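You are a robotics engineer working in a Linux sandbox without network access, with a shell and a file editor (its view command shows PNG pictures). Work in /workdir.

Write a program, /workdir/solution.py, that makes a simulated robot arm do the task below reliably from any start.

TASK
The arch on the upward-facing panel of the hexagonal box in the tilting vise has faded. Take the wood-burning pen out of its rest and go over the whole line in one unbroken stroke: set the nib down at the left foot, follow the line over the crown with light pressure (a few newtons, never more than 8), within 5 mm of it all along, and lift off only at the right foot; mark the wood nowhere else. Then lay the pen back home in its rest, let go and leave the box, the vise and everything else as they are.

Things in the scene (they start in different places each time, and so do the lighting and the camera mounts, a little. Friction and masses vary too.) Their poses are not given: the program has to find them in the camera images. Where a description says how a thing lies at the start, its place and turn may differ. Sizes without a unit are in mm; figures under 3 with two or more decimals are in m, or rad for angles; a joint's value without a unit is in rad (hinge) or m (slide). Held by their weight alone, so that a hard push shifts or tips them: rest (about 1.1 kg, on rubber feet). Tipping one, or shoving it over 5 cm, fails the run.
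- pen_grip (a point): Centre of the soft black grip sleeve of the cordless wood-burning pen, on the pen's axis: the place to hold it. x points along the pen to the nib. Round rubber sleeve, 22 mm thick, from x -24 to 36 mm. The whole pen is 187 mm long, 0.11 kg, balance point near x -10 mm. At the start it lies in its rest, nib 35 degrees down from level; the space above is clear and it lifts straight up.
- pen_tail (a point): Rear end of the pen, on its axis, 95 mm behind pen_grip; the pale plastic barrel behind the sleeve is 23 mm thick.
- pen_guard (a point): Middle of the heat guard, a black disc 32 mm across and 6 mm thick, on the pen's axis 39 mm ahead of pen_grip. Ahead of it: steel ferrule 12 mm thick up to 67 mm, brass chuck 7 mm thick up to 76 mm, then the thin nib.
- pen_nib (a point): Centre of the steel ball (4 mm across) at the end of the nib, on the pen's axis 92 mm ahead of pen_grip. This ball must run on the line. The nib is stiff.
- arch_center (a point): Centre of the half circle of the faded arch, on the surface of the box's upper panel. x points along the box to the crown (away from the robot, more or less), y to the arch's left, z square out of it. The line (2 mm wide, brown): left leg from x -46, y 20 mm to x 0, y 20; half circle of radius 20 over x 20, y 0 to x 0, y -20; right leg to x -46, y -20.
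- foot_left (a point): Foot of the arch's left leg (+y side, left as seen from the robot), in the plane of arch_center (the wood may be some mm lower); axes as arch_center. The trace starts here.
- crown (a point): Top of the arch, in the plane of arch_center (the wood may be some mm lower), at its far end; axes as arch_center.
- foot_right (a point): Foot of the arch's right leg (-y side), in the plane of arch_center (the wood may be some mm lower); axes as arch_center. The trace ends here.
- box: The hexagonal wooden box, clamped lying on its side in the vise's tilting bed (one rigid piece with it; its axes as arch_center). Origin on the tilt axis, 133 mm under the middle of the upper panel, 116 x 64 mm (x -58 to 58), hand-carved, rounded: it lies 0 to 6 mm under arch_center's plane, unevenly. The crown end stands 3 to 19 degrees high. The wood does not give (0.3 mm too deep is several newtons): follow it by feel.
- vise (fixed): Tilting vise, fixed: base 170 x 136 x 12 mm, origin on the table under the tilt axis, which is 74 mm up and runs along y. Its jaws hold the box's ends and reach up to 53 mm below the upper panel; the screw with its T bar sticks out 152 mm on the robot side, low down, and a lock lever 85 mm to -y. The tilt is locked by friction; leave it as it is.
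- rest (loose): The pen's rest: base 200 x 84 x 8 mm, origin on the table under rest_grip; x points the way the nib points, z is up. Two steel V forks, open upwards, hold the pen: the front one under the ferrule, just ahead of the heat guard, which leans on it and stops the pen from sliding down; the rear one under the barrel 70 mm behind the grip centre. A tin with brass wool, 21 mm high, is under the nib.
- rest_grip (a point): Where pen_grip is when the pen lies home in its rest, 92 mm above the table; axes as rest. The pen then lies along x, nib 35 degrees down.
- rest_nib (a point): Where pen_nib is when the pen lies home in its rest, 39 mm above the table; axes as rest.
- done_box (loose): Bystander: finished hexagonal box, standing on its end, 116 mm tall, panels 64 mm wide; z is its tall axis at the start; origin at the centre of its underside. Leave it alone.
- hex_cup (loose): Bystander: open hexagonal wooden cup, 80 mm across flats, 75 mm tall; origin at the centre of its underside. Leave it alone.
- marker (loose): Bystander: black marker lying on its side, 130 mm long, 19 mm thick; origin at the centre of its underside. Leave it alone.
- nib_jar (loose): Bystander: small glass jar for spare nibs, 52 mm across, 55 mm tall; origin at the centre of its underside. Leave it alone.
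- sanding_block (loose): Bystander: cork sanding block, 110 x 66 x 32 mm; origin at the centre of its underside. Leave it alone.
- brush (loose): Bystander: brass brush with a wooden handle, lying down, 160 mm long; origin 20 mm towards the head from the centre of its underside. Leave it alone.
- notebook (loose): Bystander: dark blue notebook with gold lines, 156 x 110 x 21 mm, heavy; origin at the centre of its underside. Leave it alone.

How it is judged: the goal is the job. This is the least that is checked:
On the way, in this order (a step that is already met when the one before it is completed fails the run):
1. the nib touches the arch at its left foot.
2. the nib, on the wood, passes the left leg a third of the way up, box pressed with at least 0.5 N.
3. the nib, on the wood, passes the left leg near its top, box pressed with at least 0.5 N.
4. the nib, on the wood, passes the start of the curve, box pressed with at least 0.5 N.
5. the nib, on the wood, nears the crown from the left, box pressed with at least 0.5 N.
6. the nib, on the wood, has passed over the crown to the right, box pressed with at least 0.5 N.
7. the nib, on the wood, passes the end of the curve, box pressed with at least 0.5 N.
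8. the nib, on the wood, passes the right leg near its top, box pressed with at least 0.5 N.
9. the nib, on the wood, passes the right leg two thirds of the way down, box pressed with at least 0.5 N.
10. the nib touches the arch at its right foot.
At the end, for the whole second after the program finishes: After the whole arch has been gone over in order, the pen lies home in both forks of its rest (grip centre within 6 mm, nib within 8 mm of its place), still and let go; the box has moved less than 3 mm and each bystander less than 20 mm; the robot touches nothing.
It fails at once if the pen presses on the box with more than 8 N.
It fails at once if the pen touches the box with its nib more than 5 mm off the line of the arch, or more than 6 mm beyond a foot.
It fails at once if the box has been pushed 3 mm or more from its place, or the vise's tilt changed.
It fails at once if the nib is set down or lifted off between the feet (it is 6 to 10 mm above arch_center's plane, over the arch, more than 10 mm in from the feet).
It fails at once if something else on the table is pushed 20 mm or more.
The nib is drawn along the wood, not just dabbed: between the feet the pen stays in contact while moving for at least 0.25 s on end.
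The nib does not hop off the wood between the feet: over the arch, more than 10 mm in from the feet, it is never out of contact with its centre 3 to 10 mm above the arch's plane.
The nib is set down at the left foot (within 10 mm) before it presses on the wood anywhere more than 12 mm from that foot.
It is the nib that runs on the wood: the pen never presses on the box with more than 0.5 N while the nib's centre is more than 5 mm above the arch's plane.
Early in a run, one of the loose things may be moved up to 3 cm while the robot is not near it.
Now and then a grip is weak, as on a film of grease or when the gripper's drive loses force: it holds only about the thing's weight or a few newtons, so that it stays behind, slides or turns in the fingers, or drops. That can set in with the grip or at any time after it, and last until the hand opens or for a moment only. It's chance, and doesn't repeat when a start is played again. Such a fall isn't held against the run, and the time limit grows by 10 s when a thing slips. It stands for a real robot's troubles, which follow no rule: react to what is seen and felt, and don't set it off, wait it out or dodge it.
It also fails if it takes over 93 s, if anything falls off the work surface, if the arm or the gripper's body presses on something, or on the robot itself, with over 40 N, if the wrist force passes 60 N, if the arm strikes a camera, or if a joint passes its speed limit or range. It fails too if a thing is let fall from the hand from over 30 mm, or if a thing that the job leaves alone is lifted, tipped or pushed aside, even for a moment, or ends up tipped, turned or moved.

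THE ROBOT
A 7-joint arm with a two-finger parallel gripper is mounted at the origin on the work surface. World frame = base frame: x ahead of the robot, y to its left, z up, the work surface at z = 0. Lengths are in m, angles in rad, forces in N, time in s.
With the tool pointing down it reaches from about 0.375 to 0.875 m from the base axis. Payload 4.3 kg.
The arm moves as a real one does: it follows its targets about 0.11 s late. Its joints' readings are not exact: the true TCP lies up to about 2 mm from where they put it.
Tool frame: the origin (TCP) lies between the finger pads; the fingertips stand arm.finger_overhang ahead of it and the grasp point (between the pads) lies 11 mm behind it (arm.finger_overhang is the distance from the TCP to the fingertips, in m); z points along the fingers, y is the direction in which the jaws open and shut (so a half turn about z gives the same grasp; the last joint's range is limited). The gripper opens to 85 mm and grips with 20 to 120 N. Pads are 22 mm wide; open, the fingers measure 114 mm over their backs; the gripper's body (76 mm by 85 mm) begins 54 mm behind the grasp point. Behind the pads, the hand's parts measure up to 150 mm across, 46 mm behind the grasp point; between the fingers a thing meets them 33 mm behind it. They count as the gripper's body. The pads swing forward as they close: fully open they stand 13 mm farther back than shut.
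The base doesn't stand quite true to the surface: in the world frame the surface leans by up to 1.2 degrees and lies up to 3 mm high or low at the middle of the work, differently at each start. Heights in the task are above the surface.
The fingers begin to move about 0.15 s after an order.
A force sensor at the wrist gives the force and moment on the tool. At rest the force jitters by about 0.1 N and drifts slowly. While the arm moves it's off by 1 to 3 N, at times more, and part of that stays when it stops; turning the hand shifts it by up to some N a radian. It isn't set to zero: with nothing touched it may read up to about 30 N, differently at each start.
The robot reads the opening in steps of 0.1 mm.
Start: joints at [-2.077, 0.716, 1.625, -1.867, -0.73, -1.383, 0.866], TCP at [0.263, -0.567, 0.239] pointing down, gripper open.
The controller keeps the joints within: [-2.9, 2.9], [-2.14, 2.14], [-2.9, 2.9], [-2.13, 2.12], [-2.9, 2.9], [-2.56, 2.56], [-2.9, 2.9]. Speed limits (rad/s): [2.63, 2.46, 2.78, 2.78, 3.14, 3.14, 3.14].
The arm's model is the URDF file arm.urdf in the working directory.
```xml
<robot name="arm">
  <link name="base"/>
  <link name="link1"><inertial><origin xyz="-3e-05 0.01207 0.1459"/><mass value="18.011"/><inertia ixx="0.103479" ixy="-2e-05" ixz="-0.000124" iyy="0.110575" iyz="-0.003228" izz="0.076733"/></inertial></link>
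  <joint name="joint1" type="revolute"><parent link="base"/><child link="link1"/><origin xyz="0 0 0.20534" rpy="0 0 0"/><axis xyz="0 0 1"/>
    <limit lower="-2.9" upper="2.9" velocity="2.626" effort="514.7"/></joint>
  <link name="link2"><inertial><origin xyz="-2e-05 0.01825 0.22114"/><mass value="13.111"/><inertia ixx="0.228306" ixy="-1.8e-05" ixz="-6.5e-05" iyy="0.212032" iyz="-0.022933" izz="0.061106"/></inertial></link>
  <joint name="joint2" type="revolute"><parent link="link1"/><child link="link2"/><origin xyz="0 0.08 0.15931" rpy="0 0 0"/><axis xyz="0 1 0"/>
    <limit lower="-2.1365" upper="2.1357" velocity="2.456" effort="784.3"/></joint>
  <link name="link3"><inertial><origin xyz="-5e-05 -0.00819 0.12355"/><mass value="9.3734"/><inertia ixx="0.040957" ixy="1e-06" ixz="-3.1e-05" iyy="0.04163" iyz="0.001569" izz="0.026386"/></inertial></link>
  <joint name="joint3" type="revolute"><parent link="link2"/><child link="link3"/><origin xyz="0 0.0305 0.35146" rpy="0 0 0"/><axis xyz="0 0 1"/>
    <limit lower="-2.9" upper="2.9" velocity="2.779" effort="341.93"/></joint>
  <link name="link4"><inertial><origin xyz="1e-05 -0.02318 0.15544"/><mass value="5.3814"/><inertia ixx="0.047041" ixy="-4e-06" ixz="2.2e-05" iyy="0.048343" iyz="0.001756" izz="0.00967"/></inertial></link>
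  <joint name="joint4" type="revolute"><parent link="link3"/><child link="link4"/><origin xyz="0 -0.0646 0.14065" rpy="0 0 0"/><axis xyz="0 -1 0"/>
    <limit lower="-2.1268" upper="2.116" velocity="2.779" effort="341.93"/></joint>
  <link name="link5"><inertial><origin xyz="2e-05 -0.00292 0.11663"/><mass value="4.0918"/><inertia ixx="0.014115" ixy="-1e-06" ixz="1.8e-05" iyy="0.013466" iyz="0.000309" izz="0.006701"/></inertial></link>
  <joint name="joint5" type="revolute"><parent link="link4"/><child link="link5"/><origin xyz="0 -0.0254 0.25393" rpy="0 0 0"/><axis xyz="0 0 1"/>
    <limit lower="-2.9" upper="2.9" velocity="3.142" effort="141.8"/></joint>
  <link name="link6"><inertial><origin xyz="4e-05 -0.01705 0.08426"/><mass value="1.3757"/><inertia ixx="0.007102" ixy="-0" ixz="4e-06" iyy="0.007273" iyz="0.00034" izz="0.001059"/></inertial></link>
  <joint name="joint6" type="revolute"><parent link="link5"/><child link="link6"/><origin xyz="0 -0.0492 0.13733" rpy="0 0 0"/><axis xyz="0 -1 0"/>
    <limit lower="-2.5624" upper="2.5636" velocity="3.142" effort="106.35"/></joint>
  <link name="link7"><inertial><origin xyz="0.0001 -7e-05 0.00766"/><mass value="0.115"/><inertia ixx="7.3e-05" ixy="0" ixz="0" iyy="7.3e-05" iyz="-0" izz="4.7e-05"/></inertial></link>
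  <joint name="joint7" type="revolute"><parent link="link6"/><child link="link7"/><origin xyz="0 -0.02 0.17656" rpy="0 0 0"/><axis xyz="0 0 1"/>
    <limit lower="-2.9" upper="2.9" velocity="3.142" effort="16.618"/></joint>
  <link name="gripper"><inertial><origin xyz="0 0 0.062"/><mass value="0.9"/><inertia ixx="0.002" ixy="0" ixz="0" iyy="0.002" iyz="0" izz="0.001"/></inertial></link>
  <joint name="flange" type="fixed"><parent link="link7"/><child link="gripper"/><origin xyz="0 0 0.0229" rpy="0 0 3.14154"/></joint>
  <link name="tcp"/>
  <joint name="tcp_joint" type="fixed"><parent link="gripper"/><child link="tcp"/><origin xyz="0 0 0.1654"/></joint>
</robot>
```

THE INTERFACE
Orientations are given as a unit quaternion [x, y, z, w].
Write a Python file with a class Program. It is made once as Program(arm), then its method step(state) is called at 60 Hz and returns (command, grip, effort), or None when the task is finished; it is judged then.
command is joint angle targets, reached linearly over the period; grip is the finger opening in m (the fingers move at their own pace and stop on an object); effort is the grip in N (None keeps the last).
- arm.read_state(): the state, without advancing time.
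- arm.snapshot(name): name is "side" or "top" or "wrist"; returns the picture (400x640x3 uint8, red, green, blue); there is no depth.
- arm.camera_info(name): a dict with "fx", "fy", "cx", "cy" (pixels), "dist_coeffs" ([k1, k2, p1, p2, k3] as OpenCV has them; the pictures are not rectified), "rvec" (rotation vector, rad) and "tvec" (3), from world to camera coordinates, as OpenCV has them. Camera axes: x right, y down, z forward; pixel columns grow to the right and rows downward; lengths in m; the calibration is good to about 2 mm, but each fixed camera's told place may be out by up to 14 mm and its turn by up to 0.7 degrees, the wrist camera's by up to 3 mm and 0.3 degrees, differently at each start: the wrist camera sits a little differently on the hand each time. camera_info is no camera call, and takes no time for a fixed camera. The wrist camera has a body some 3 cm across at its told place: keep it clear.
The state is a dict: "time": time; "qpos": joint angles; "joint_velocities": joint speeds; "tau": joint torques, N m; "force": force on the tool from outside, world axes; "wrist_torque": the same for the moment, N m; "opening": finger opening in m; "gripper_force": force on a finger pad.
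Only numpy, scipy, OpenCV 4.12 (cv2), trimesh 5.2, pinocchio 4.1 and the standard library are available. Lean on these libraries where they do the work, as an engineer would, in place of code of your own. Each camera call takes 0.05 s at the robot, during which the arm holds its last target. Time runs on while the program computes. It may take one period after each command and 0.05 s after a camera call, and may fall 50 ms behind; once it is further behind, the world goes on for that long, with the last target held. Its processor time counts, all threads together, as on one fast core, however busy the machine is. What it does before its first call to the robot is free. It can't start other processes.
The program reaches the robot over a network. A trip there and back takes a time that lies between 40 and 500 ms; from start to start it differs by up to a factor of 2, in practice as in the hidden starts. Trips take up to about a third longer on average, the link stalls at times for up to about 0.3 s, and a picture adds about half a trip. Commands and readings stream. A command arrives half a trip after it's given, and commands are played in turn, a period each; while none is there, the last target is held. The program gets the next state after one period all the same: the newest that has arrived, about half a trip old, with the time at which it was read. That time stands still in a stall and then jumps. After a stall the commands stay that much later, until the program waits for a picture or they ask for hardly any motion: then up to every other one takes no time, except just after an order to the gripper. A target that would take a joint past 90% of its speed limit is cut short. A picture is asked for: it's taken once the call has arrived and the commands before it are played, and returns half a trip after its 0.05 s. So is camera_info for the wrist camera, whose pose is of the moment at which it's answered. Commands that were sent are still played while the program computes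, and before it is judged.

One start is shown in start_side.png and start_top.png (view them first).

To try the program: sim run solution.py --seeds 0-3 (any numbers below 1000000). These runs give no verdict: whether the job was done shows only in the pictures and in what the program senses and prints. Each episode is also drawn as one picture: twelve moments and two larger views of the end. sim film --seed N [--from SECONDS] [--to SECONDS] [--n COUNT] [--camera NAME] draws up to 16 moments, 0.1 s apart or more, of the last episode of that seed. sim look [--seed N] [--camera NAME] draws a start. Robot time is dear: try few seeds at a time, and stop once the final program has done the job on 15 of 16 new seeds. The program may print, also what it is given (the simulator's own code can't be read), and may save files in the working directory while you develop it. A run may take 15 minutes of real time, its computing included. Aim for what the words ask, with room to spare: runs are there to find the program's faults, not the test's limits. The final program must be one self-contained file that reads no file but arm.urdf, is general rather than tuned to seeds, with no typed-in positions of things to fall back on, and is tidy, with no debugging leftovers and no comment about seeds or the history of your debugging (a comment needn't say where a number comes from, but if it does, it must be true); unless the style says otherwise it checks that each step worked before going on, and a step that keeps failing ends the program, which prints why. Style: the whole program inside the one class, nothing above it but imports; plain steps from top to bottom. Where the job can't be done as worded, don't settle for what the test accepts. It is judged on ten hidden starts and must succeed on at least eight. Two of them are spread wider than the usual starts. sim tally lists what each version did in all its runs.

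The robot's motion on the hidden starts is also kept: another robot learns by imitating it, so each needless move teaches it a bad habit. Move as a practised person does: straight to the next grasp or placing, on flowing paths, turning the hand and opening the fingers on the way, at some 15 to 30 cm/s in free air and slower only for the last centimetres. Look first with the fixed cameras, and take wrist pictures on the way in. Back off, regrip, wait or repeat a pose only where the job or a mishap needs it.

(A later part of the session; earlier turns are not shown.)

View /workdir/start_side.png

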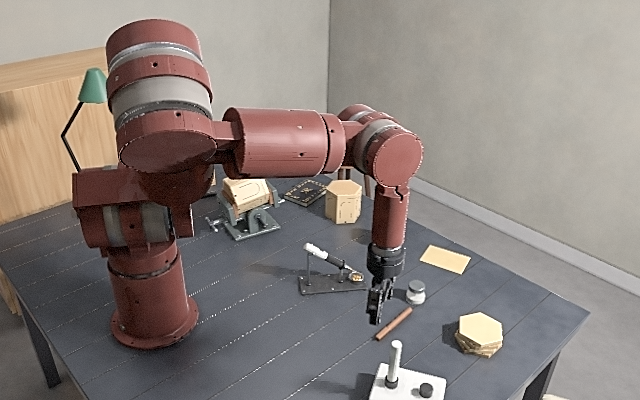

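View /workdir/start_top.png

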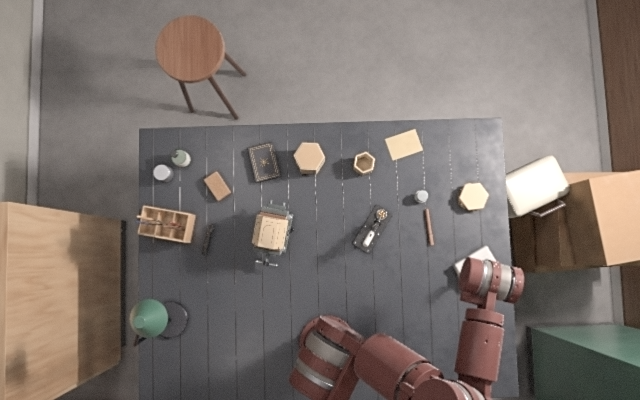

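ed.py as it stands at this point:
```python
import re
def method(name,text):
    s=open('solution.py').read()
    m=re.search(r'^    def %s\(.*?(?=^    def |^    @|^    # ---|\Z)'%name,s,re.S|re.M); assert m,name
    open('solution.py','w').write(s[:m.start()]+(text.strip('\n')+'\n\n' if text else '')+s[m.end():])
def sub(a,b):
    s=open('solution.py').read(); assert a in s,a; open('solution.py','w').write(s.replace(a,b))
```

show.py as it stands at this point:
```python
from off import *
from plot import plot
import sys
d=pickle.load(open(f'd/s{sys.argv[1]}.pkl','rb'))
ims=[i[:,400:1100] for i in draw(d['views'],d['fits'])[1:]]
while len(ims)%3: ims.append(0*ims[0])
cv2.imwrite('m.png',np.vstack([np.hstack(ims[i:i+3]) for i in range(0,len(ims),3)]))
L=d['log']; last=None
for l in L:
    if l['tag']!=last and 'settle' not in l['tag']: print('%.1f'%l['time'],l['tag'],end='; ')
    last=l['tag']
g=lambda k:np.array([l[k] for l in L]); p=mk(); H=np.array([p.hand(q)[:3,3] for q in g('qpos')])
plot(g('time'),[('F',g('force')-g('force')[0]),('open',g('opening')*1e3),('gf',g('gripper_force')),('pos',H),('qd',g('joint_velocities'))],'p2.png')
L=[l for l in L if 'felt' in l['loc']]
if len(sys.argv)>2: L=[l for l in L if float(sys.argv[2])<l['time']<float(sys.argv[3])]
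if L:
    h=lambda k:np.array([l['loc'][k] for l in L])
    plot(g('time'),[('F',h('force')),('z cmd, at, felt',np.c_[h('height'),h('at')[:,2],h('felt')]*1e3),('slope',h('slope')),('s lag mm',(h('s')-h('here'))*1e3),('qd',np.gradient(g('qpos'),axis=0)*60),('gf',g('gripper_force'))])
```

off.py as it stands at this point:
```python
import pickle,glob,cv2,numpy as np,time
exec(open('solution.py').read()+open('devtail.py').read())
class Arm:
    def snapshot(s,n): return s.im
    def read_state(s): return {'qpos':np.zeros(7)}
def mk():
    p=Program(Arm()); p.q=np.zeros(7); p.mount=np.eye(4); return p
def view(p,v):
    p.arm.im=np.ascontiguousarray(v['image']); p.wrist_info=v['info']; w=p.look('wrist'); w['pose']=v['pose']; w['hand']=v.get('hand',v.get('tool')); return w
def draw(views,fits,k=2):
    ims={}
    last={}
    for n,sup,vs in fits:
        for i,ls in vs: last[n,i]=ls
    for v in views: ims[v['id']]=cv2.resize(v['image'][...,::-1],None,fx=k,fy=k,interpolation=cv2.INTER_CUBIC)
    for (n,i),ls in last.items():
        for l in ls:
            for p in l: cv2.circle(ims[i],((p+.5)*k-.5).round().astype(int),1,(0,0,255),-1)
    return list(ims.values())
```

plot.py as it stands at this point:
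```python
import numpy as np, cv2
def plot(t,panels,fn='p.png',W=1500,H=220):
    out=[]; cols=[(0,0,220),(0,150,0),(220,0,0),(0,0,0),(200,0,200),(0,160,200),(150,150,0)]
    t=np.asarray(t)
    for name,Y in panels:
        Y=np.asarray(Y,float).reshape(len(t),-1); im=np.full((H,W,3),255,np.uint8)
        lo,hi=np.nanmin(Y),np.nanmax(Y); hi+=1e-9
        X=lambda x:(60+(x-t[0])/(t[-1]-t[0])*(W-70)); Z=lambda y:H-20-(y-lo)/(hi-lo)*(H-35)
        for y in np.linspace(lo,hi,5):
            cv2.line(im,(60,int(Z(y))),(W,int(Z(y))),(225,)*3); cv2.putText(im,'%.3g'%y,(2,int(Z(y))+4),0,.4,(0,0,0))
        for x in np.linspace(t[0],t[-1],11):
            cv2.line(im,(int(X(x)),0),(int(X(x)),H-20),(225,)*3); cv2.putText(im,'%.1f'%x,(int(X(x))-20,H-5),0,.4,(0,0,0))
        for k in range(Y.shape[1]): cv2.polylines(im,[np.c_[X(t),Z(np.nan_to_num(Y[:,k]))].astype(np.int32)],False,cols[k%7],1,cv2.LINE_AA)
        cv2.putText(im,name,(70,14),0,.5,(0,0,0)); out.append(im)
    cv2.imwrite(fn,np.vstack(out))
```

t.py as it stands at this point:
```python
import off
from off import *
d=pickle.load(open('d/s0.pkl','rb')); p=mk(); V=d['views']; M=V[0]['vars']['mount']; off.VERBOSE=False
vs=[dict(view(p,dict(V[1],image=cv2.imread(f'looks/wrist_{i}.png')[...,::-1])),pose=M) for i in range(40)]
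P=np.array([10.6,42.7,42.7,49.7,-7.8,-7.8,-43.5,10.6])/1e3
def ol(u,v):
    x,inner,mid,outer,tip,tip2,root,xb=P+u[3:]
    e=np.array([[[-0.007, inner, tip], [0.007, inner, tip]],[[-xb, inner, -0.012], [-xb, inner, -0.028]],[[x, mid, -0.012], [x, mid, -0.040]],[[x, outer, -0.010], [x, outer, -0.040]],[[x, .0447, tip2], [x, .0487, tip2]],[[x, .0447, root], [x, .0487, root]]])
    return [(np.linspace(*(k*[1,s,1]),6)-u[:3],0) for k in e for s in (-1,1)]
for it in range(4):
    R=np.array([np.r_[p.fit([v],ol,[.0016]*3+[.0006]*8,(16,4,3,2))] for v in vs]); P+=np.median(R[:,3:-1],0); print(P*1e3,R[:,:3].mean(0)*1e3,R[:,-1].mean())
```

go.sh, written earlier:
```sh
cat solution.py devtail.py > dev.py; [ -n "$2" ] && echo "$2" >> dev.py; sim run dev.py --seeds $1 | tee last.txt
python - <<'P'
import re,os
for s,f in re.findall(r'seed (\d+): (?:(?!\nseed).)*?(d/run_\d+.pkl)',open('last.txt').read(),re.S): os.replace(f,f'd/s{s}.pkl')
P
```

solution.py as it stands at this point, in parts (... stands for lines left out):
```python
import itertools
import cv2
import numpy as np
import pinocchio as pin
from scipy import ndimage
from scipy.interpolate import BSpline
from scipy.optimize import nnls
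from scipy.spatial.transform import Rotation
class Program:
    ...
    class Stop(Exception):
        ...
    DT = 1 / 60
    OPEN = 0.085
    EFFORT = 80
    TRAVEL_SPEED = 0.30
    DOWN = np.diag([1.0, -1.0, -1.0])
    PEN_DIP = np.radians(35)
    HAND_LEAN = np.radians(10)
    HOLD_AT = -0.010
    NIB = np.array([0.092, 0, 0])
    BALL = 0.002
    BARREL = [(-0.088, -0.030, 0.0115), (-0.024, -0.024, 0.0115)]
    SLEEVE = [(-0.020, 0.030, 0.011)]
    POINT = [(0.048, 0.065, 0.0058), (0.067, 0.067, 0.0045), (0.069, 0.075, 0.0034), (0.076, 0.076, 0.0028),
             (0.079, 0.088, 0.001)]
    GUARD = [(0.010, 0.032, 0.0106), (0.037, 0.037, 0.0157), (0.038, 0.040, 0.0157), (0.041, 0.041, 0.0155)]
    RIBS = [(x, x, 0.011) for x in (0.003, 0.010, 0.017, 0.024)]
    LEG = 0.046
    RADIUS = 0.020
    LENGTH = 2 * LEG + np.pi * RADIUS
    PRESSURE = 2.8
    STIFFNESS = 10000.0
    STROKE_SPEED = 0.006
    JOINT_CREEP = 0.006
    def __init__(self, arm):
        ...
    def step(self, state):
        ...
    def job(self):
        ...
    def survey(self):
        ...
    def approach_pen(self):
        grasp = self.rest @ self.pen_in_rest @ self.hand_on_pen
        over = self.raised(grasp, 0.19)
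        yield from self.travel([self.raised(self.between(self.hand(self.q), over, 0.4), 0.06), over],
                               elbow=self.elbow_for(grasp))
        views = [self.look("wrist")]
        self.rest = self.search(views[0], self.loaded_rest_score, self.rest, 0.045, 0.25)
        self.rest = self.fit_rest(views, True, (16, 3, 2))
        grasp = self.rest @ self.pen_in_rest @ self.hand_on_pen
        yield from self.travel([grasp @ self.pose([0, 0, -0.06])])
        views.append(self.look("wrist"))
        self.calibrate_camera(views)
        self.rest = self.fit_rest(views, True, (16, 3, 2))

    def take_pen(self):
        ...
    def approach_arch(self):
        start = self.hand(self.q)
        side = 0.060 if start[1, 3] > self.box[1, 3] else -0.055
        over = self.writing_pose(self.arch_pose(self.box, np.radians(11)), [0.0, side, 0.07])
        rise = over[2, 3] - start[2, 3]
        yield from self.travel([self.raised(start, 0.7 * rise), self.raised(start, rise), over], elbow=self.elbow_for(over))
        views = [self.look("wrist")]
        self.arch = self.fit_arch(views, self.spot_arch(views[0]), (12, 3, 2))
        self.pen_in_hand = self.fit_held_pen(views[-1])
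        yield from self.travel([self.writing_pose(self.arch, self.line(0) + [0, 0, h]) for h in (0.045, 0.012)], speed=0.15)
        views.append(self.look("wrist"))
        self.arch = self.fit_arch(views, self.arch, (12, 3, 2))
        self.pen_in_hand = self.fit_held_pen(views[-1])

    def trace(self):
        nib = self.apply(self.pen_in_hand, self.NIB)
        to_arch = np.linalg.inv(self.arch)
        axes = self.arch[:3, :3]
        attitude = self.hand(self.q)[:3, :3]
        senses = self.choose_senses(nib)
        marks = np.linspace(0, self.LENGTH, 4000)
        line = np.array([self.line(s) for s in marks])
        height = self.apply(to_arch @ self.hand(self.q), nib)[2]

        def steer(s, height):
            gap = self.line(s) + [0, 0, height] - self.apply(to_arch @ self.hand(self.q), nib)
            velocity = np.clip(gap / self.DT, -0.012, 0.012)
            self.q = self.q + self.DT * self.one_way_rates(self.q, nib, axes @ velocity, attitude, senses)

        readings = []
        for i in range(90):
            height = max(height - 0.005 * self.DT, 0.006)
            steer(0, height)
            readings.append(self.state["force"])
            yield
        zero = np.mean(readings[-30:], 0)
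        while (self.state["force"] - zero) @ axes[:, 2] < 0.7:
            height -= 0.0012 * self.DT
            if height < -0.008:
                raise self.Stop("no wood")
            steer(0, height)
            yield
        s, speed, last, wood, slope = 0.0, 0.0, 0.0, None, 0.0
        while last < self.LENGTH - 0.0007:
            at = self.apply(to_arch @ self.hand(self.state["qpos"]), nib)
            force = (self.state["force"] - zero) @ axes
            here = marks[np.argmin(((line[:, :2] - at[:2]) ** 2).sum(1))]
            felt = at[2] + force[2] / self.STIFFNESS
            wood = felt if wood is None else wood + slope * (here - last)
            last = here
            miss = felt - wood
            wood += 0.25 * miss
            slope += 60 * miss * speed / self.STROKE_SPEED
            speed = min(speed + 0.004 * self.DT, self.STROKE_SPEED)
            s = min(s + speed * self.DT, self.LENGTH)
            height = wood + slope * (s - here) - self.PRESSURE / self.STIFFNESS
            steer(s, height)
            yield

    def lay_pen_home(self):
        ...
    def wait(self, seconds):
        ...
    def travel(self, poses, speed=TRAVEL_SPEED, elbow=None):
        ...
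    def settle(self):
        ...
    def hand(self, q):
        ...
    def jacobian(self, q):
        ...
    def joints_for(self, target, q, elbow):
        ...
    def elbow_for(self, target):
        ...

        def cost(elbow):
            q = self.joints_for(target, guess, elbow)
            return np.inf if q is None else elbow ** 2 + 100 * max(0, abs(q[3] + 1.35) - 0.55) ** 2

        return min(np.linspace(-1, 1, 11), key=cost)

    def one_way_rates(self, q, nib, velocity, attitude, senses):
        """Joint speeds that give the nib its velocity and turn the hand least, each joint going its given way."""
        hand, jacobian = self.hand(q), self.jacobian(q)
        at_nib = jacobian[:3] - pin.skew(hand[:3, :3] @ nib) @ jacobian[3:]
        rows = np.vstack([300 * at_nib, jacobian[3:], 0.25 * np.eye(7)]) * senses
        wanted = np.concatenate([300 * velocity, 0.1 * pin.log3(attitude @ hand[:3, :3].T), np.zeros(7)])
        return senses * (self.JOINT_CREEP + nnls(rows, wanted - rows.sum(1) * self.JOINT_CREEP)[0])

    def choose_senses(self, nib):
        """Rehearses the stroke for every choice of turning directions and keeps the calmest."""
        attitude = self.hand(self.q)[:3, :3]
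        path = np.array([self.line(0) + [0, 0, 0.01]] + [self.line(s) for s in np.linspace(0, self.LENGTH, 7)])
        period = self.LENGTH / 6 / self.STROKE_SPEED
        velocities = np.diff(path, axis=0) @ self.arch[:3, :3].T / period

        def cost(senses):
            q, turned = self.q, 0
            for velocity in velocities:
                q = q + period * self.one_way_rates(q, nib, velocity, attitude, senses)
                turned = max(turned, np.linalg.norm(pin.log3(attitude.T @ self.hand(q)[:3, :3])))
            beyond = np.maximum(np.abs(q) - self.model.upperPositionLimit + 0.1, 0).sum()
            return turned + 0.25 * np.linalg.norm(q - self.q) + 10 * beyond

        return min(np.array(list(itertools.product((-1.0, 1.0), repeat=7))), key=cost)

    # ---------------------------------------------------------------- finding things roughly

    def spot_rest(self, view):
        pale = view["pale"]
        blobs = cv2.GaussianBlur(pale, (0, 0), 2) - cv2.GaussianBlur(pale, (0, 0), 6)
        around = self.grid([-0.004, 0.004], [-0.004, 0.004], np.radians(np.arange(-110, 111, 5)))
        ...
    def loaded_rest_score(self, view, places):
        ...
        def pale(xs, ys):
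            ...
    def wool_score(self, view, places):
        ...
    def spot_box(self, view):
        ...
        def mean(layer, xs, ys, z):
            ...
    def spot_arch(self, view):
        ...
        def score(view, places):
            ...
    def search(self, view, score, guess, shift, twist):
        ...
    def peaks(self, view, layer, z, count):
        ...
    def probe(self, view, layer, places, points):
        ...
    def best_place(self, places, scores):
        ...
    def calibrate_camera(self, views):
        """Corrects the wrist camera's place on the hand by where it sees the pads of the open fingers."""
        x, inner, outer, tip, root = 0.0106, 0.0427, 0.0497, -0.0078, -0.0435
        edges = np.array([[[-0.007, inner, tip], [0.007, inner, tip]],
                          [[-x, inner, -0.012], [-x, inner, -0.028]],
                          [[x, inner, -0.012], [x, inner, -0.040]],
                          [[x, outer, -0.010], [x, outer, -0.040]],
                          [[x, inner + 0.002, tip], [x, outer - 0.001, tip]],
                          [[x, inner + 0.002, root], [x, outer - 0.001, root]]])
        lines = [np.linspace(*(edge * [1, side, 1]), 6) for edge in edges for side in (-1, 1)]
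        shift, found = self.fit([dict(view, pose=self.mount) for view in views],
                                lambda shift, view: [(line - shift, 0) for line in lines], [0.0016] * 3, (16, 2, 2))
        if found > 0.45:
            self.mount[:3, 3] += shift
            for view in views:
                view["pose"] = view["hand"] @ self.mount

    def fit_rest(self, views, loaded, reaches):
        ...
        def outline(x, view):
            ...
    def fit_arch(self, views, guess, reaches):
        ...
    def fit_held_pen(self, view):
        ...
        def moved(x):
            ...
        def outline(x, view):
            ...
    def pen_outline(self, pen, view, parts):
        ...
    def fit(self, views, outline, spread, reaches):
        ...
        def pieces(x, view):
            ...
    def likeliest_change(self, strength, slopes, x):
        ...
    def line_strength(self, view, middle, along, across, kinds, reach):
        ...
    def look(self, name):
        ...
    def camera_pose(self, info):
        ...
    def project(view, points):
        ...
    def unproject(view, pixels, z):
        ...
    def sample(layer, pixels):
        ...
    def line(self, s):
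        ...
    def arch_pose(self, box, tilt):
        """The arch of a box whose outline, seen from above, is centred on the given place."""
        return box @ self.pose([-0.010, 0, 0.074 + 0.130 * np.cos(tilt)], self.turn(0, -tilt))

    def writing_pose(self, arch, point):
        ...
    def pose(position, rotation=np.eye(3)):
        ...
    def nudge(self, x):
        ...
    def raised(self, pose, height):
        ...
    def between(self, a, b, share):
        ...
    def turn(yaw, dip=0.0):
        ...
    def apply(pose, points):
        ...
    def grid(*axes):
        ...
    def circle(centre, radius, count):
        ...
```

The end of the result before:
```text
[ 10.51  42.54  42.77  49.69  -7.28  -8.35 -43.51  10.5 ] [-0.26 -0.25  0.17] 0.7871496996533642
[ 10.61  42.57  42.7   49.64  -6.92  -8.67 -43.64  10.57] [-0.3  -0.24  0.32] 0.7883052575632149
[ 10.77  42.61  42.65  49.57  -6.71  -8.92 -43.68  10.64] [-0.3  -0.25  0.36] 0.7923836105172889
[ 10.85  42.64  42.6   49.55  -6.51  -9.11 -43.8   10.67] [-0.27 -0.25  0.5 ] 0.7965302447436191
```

```bash
cd /workdir; python - <<'E'
from ed import *
sub("x, inner, outer, tip, root = 0.0106, 0.0427, 0.0497, -0.0078, -0.0435","x, inner, outer, tip, root = 0.0107, 0.0426, 0.0496, -0.0088, -0.0437")
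sub("[[-0.007, inner, tip], [0.007, inner, tip]]","[[-0.007, inner, tip + 0.002], [0.007, inner, tip + 0.002]]")
sub("        return senses * (self.JOINT_CREEP + nnls(rows, wanted - rows.sum(1) * self.JOINT_CREEP)[0])","        extra, strain = nnls(rows, wanted - rows.sum(1) * self.JOINT_CREEP)\n        return senses * (self.JOINT_CREEP + extra), strain")
sub("attitude, senses)\n\n        readings","attitude, senses)[0]\n\n        readings")
method('choose_senses','''
    def choose_senses(self, nib):
        """Rehearses the stroke for the promising choices of turning directions and keeps the calmest."""
        attitude = self.hand(self.q)[:3, :3]
        path = np.array([self.line(0) + [0, 0, h] for h in (0.01, 0.005)] + [self.line(s) for s in np.linspace(0, self.LENGTH, 11)])
        period = self.LENGTH / 10 / self.STROKE_SPEED
        velocities = np.diff(path, axis=0) @ self.arch[:3, :3].T / period

        def rehearse(senses, velocities):
            q, total = self.q, 0
            for velocity in velocities:
                rates, strain = self.one_way_rates(q, nib, velocity, attitude, senses)
                q, total = q + period * rates, total + strain ** 2
            return total + np.maximum(np.abs(q) - self.model.upperPositionLimit + 0.1, 0).sum()

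        choices = sorted(np.array(list(itertools.product((-1.0, 1.0), repeat=7))), key=lambda c: rehearse(c, velocities[:1]))
        return min(choices[:32], key=lambda c: rehearse(c, velocities))
''')
sub("over = self.raised(grasp, 0.19)","over = grasp @ self.pose([0, 0, -0.20])")
sub("over = self.writing_pose(self.arch_pose(self.box, np.radians(11)), [0.0, side, 0.07])","over = self.writing_pose(self.arch_pose(self.box, np.radians(15)), [0.03, side, 0.08])")
sub("0.074 + 0.130 *","0.074 + 0.135 *")
sub("height < -0.008","height < -0.010")
E
bash go.sh 0; python show.py 0
```

View /workdir/m.png

View /workdir/p.png

```text
seed 0: ran (54.13 s, 0.45 s of it while the program computed)
  peaks (forces smoothed over 0.04 s; joint_speed as a share of its limit): {'wrist_N': 14.27, 'joint_speed': 0.47}
  printed:
    3.1 fit_rest [ -0.96   3.59   1.94   6.04 -10.22 -37.24] 0.84 0.035
    4.3 calibrate_camera [ 1.24 -1.53 -0.08] 0.81 0.027
    4.3 fit_rest [ 2.99  1.98  1.06  2.07 -3.56  0.21] 0.69 0.080
    9.0 fit_arch [ 0.57 -1.32  7.23 -0.29 72.96  7.47] 1.00 0.015
    9.0 fit_held_pen [  0.31   0.67  -0.58   9.96 -11.15] 0.68 0.067
    10.7 fit_arch [ 0.1  -0.08  0.29 -2.66 18.87 -0.85] 1.00 0.027
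    10.7 fit_held_pen [-0.28 -0.61  1.75 14.23 12.03] 0.68 0.060
    d/run_695.pkl
seed 0 drawn, picture: /workdir/pics/film_7_0.png
1 run
0.0 approach_pen/travel; 3.1 approach_pen/travel; 4.3 take_pen/travel; 5.5 take_pen/wait; 6.3 approach_arch/travel; 9.0 approach_arch/travel; 10.7 trace; 46.3 lay_pen_home/travel; 49.4 lay_pen_home/travel; 50.9 lay_pen_home/wait; 51.4 lay_pen_home/travel; 52.5 ;
```

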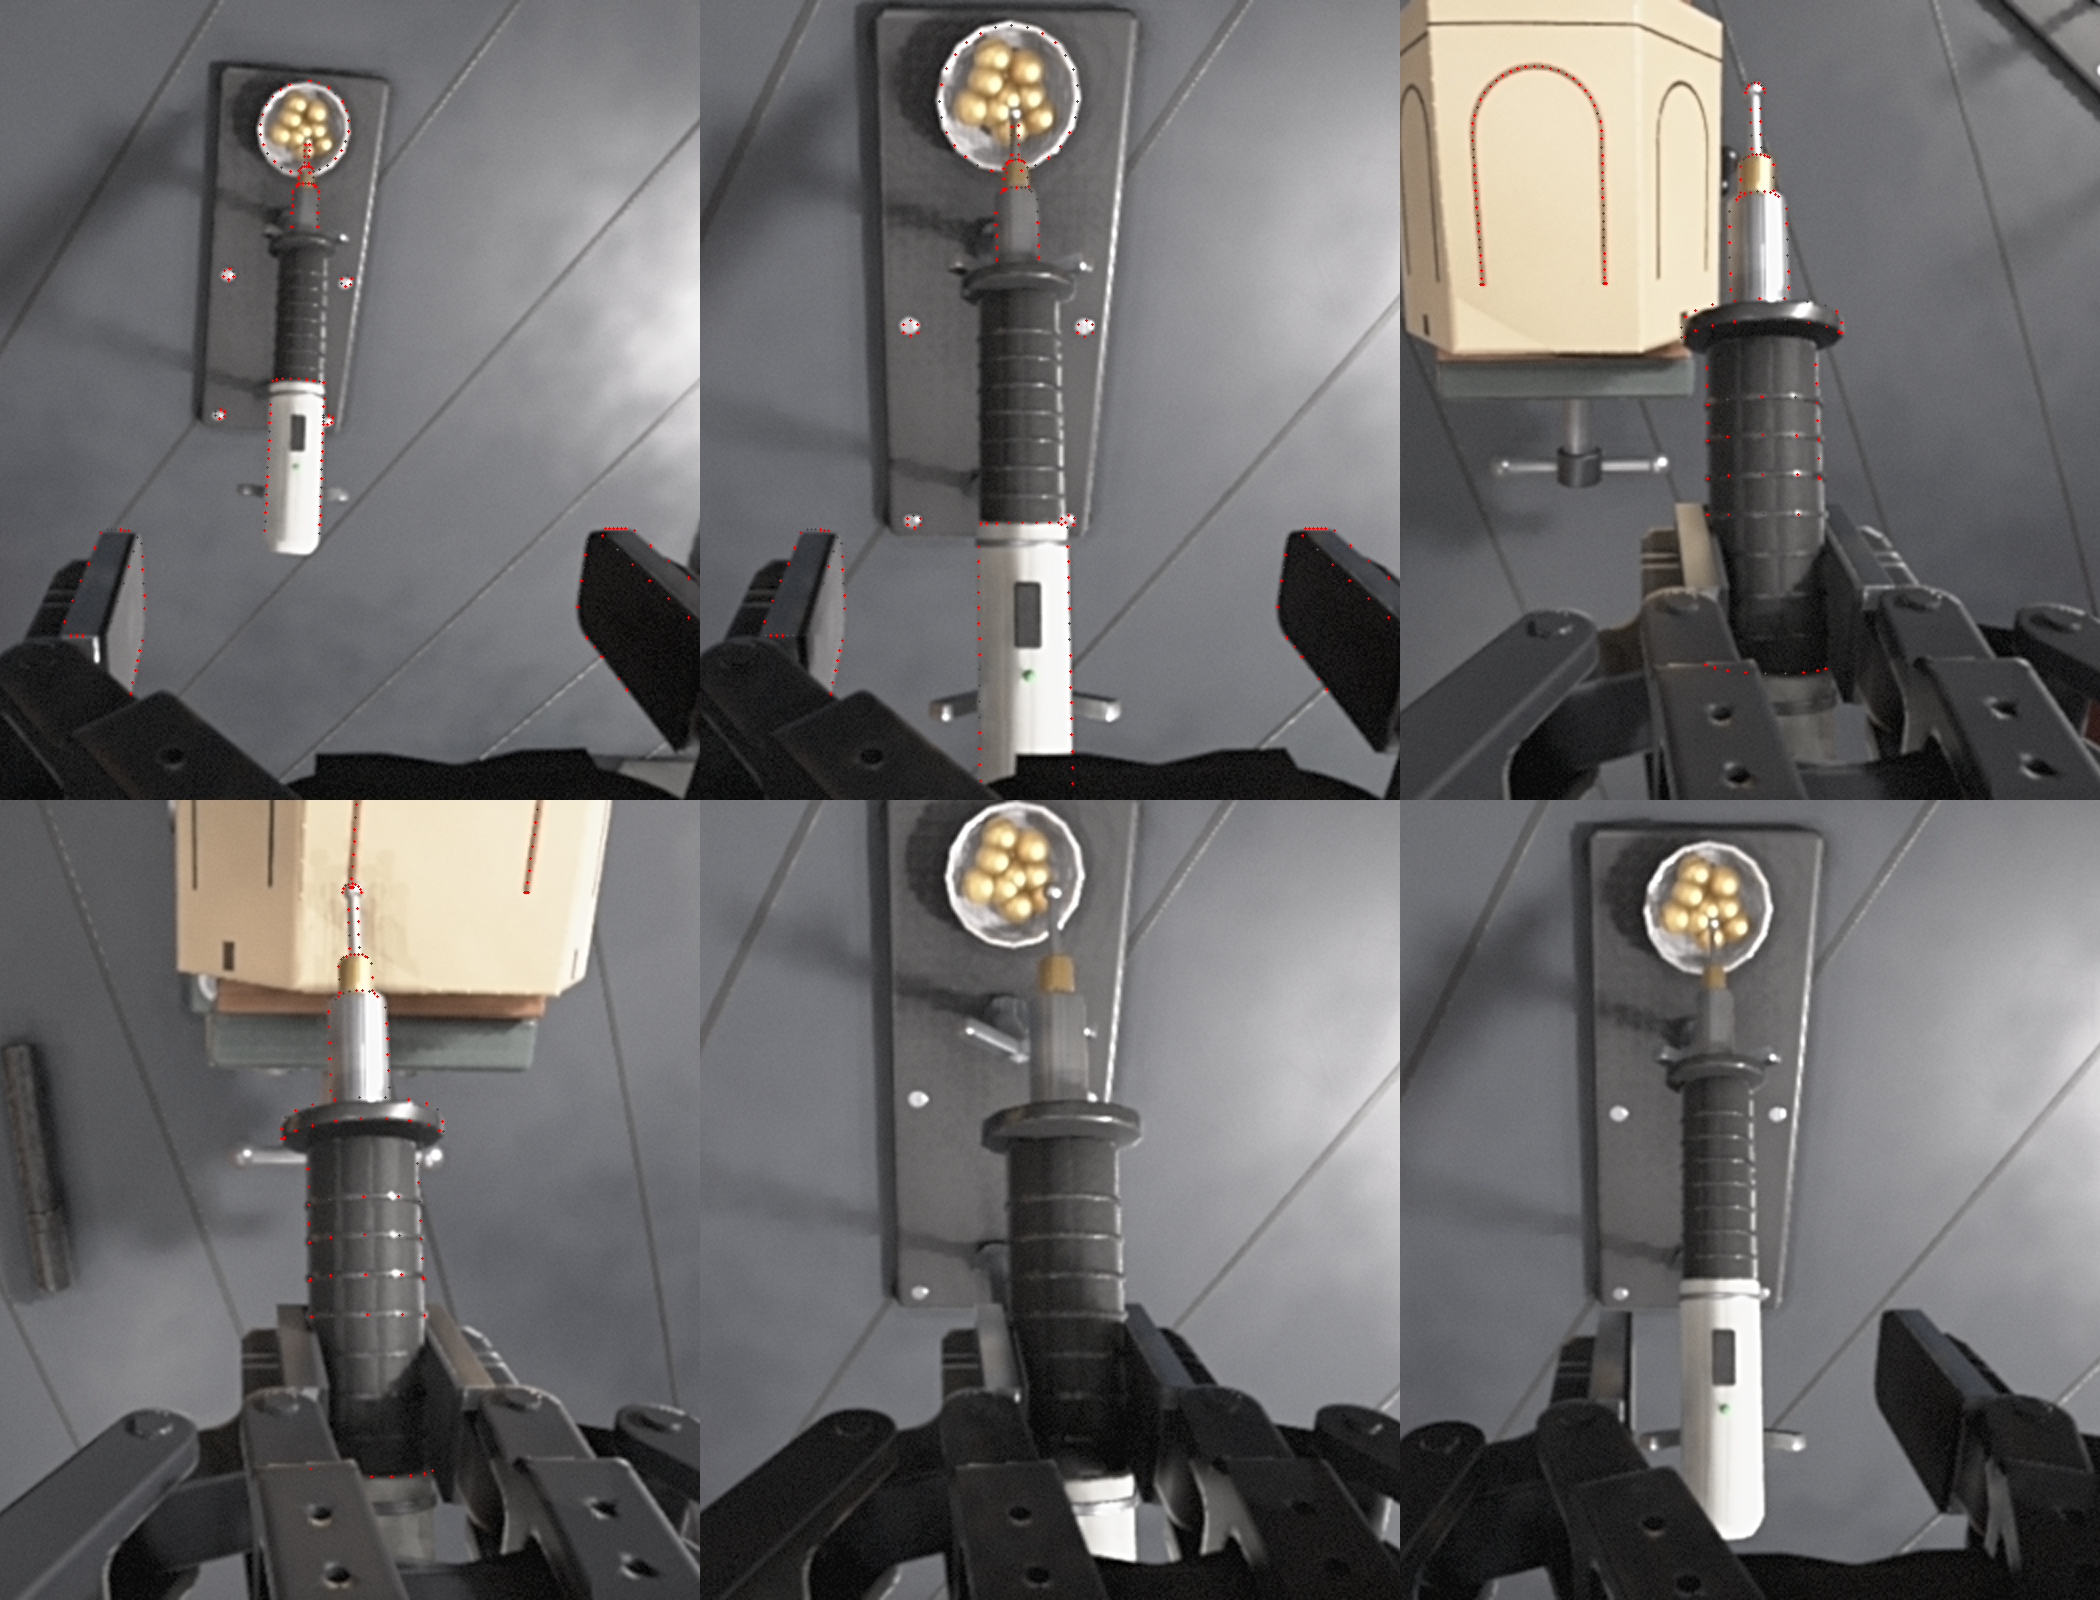

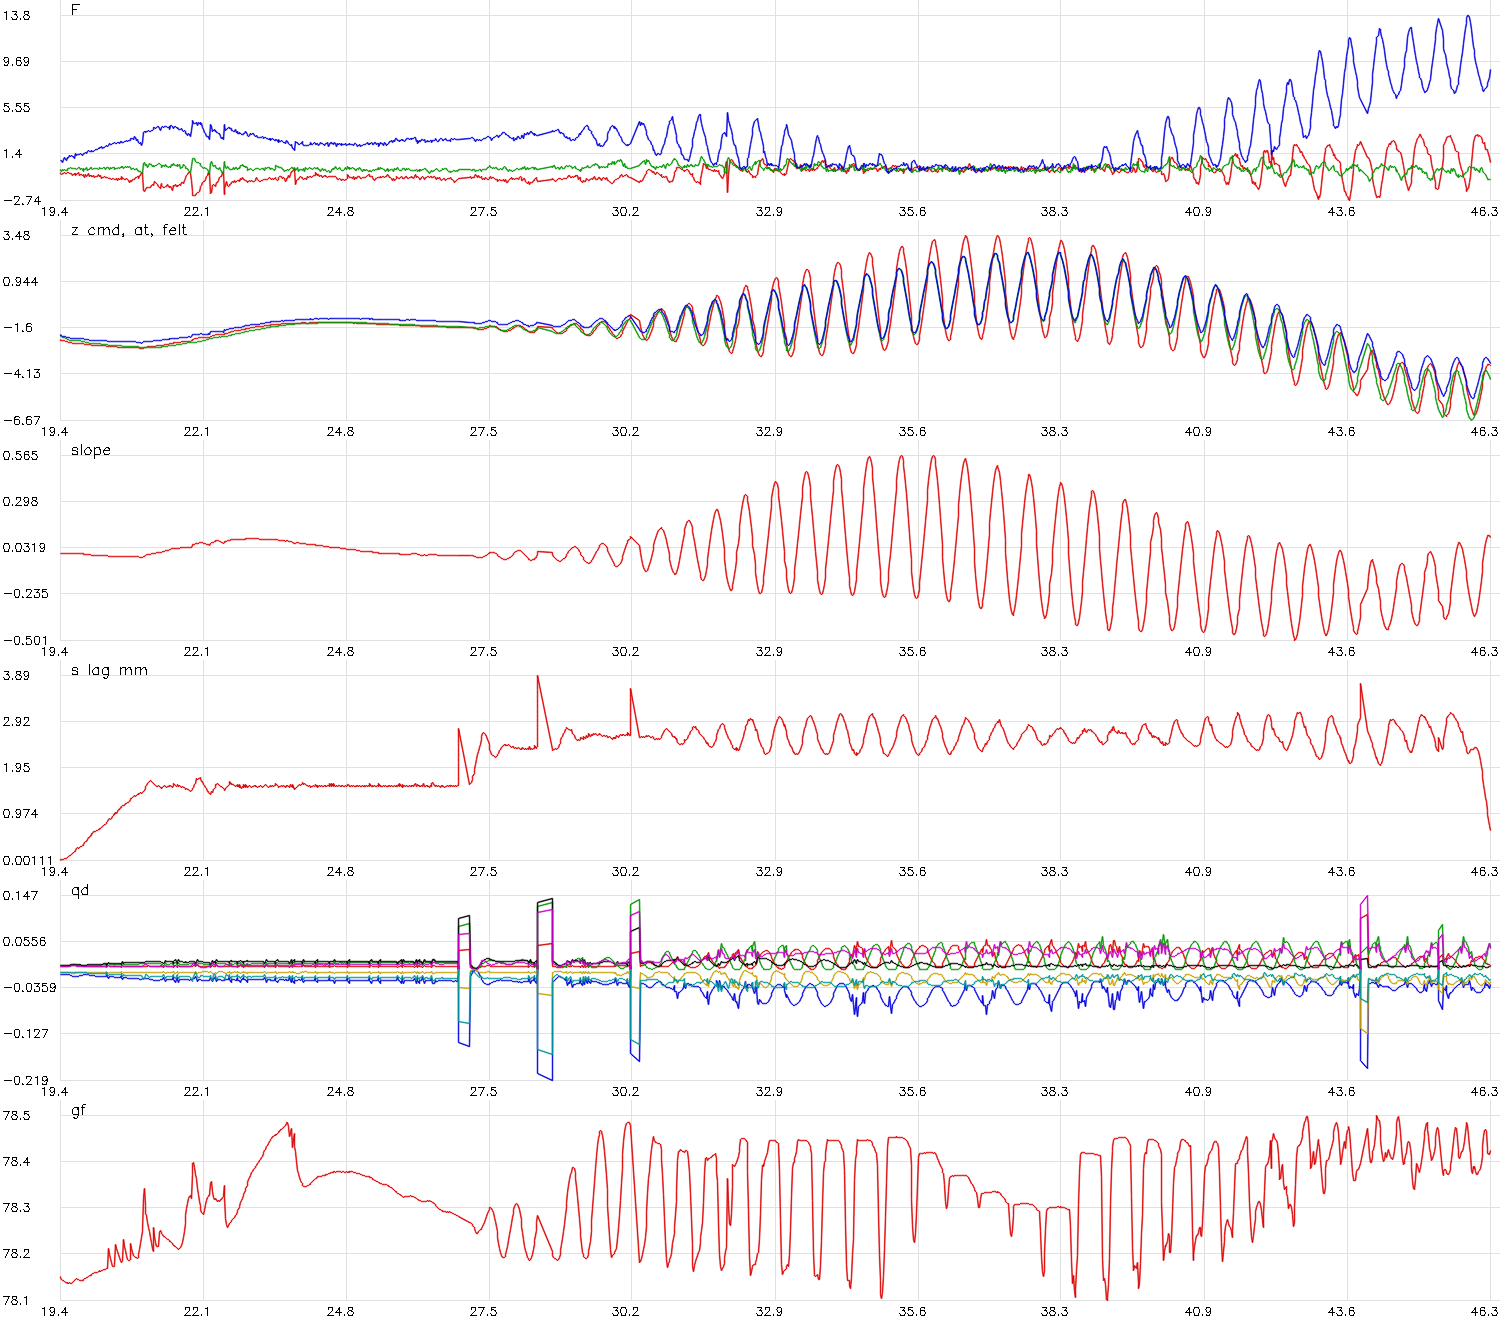

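```bash
cd /workdir; cat > t.py <<'E'
from off import *
from plot import plot
from scipy.ndimage import gaussian_filter1d as gf
d=pickle.load(open('d/s0.pkl','rb')); L=[l for l in d['log'] if 'felt' in l['loc']]; p=mk()
t=np.array([l['time'] for l in L]); h=lambda k:np.array([l['loc'][k] for l in L]); T=np.arange(t[0],t[-1],1/60); I=lambda y:np.interp(T,t,y)
z=I(h('at')[:,2])*1e3; F=I(h('force')[:,2]); Fx=I(h('force')[:,0]); Fy=I(h('force')[:,1]); hp=lambda y:y-gf(y,25)
for a,b in ((28,32),(42,46)):
    m=(T>a)&(T<b); A=np.c_[hp(F),hp(Fx),np.gradient(hp(z))*60][m]; c=np.linalg.lstsq(A,-hp(z)[m])[0]; print(c,np.std(A@c+hp(z)[m]),np.polyfit(hp(z)[m],hp(F)[m],1))
R0=p.hand(L[0]['qpos'])[:3,:3]; rot=np.array([d['arch'][:3,:3].T@pin.log3(p.hand(l['qpos'])[:3,:3]@R0.T) for l in L])*57.3
plot(T,[('wood',np.c_[z+F/2.3,z+F*c[0]+Fx*c[1]]),('F',np.c_[Fx,Fy,F]),('s',I(h('here'))*1e3),('rot',np.c_[I(rot[:,0]),I(rot[:,1]),I(rot[:,2])])],H=300)
E
python t.py
```

View /workdir/p.png

View /workdir/pics/film_7_0.png

```text
[0.61 0.38 0.01] 0.10107750604204278 [-1.73  0.02]
[0.57 0.35 0.02] 0.12549155855488237 [-1.95  0.  ]
```

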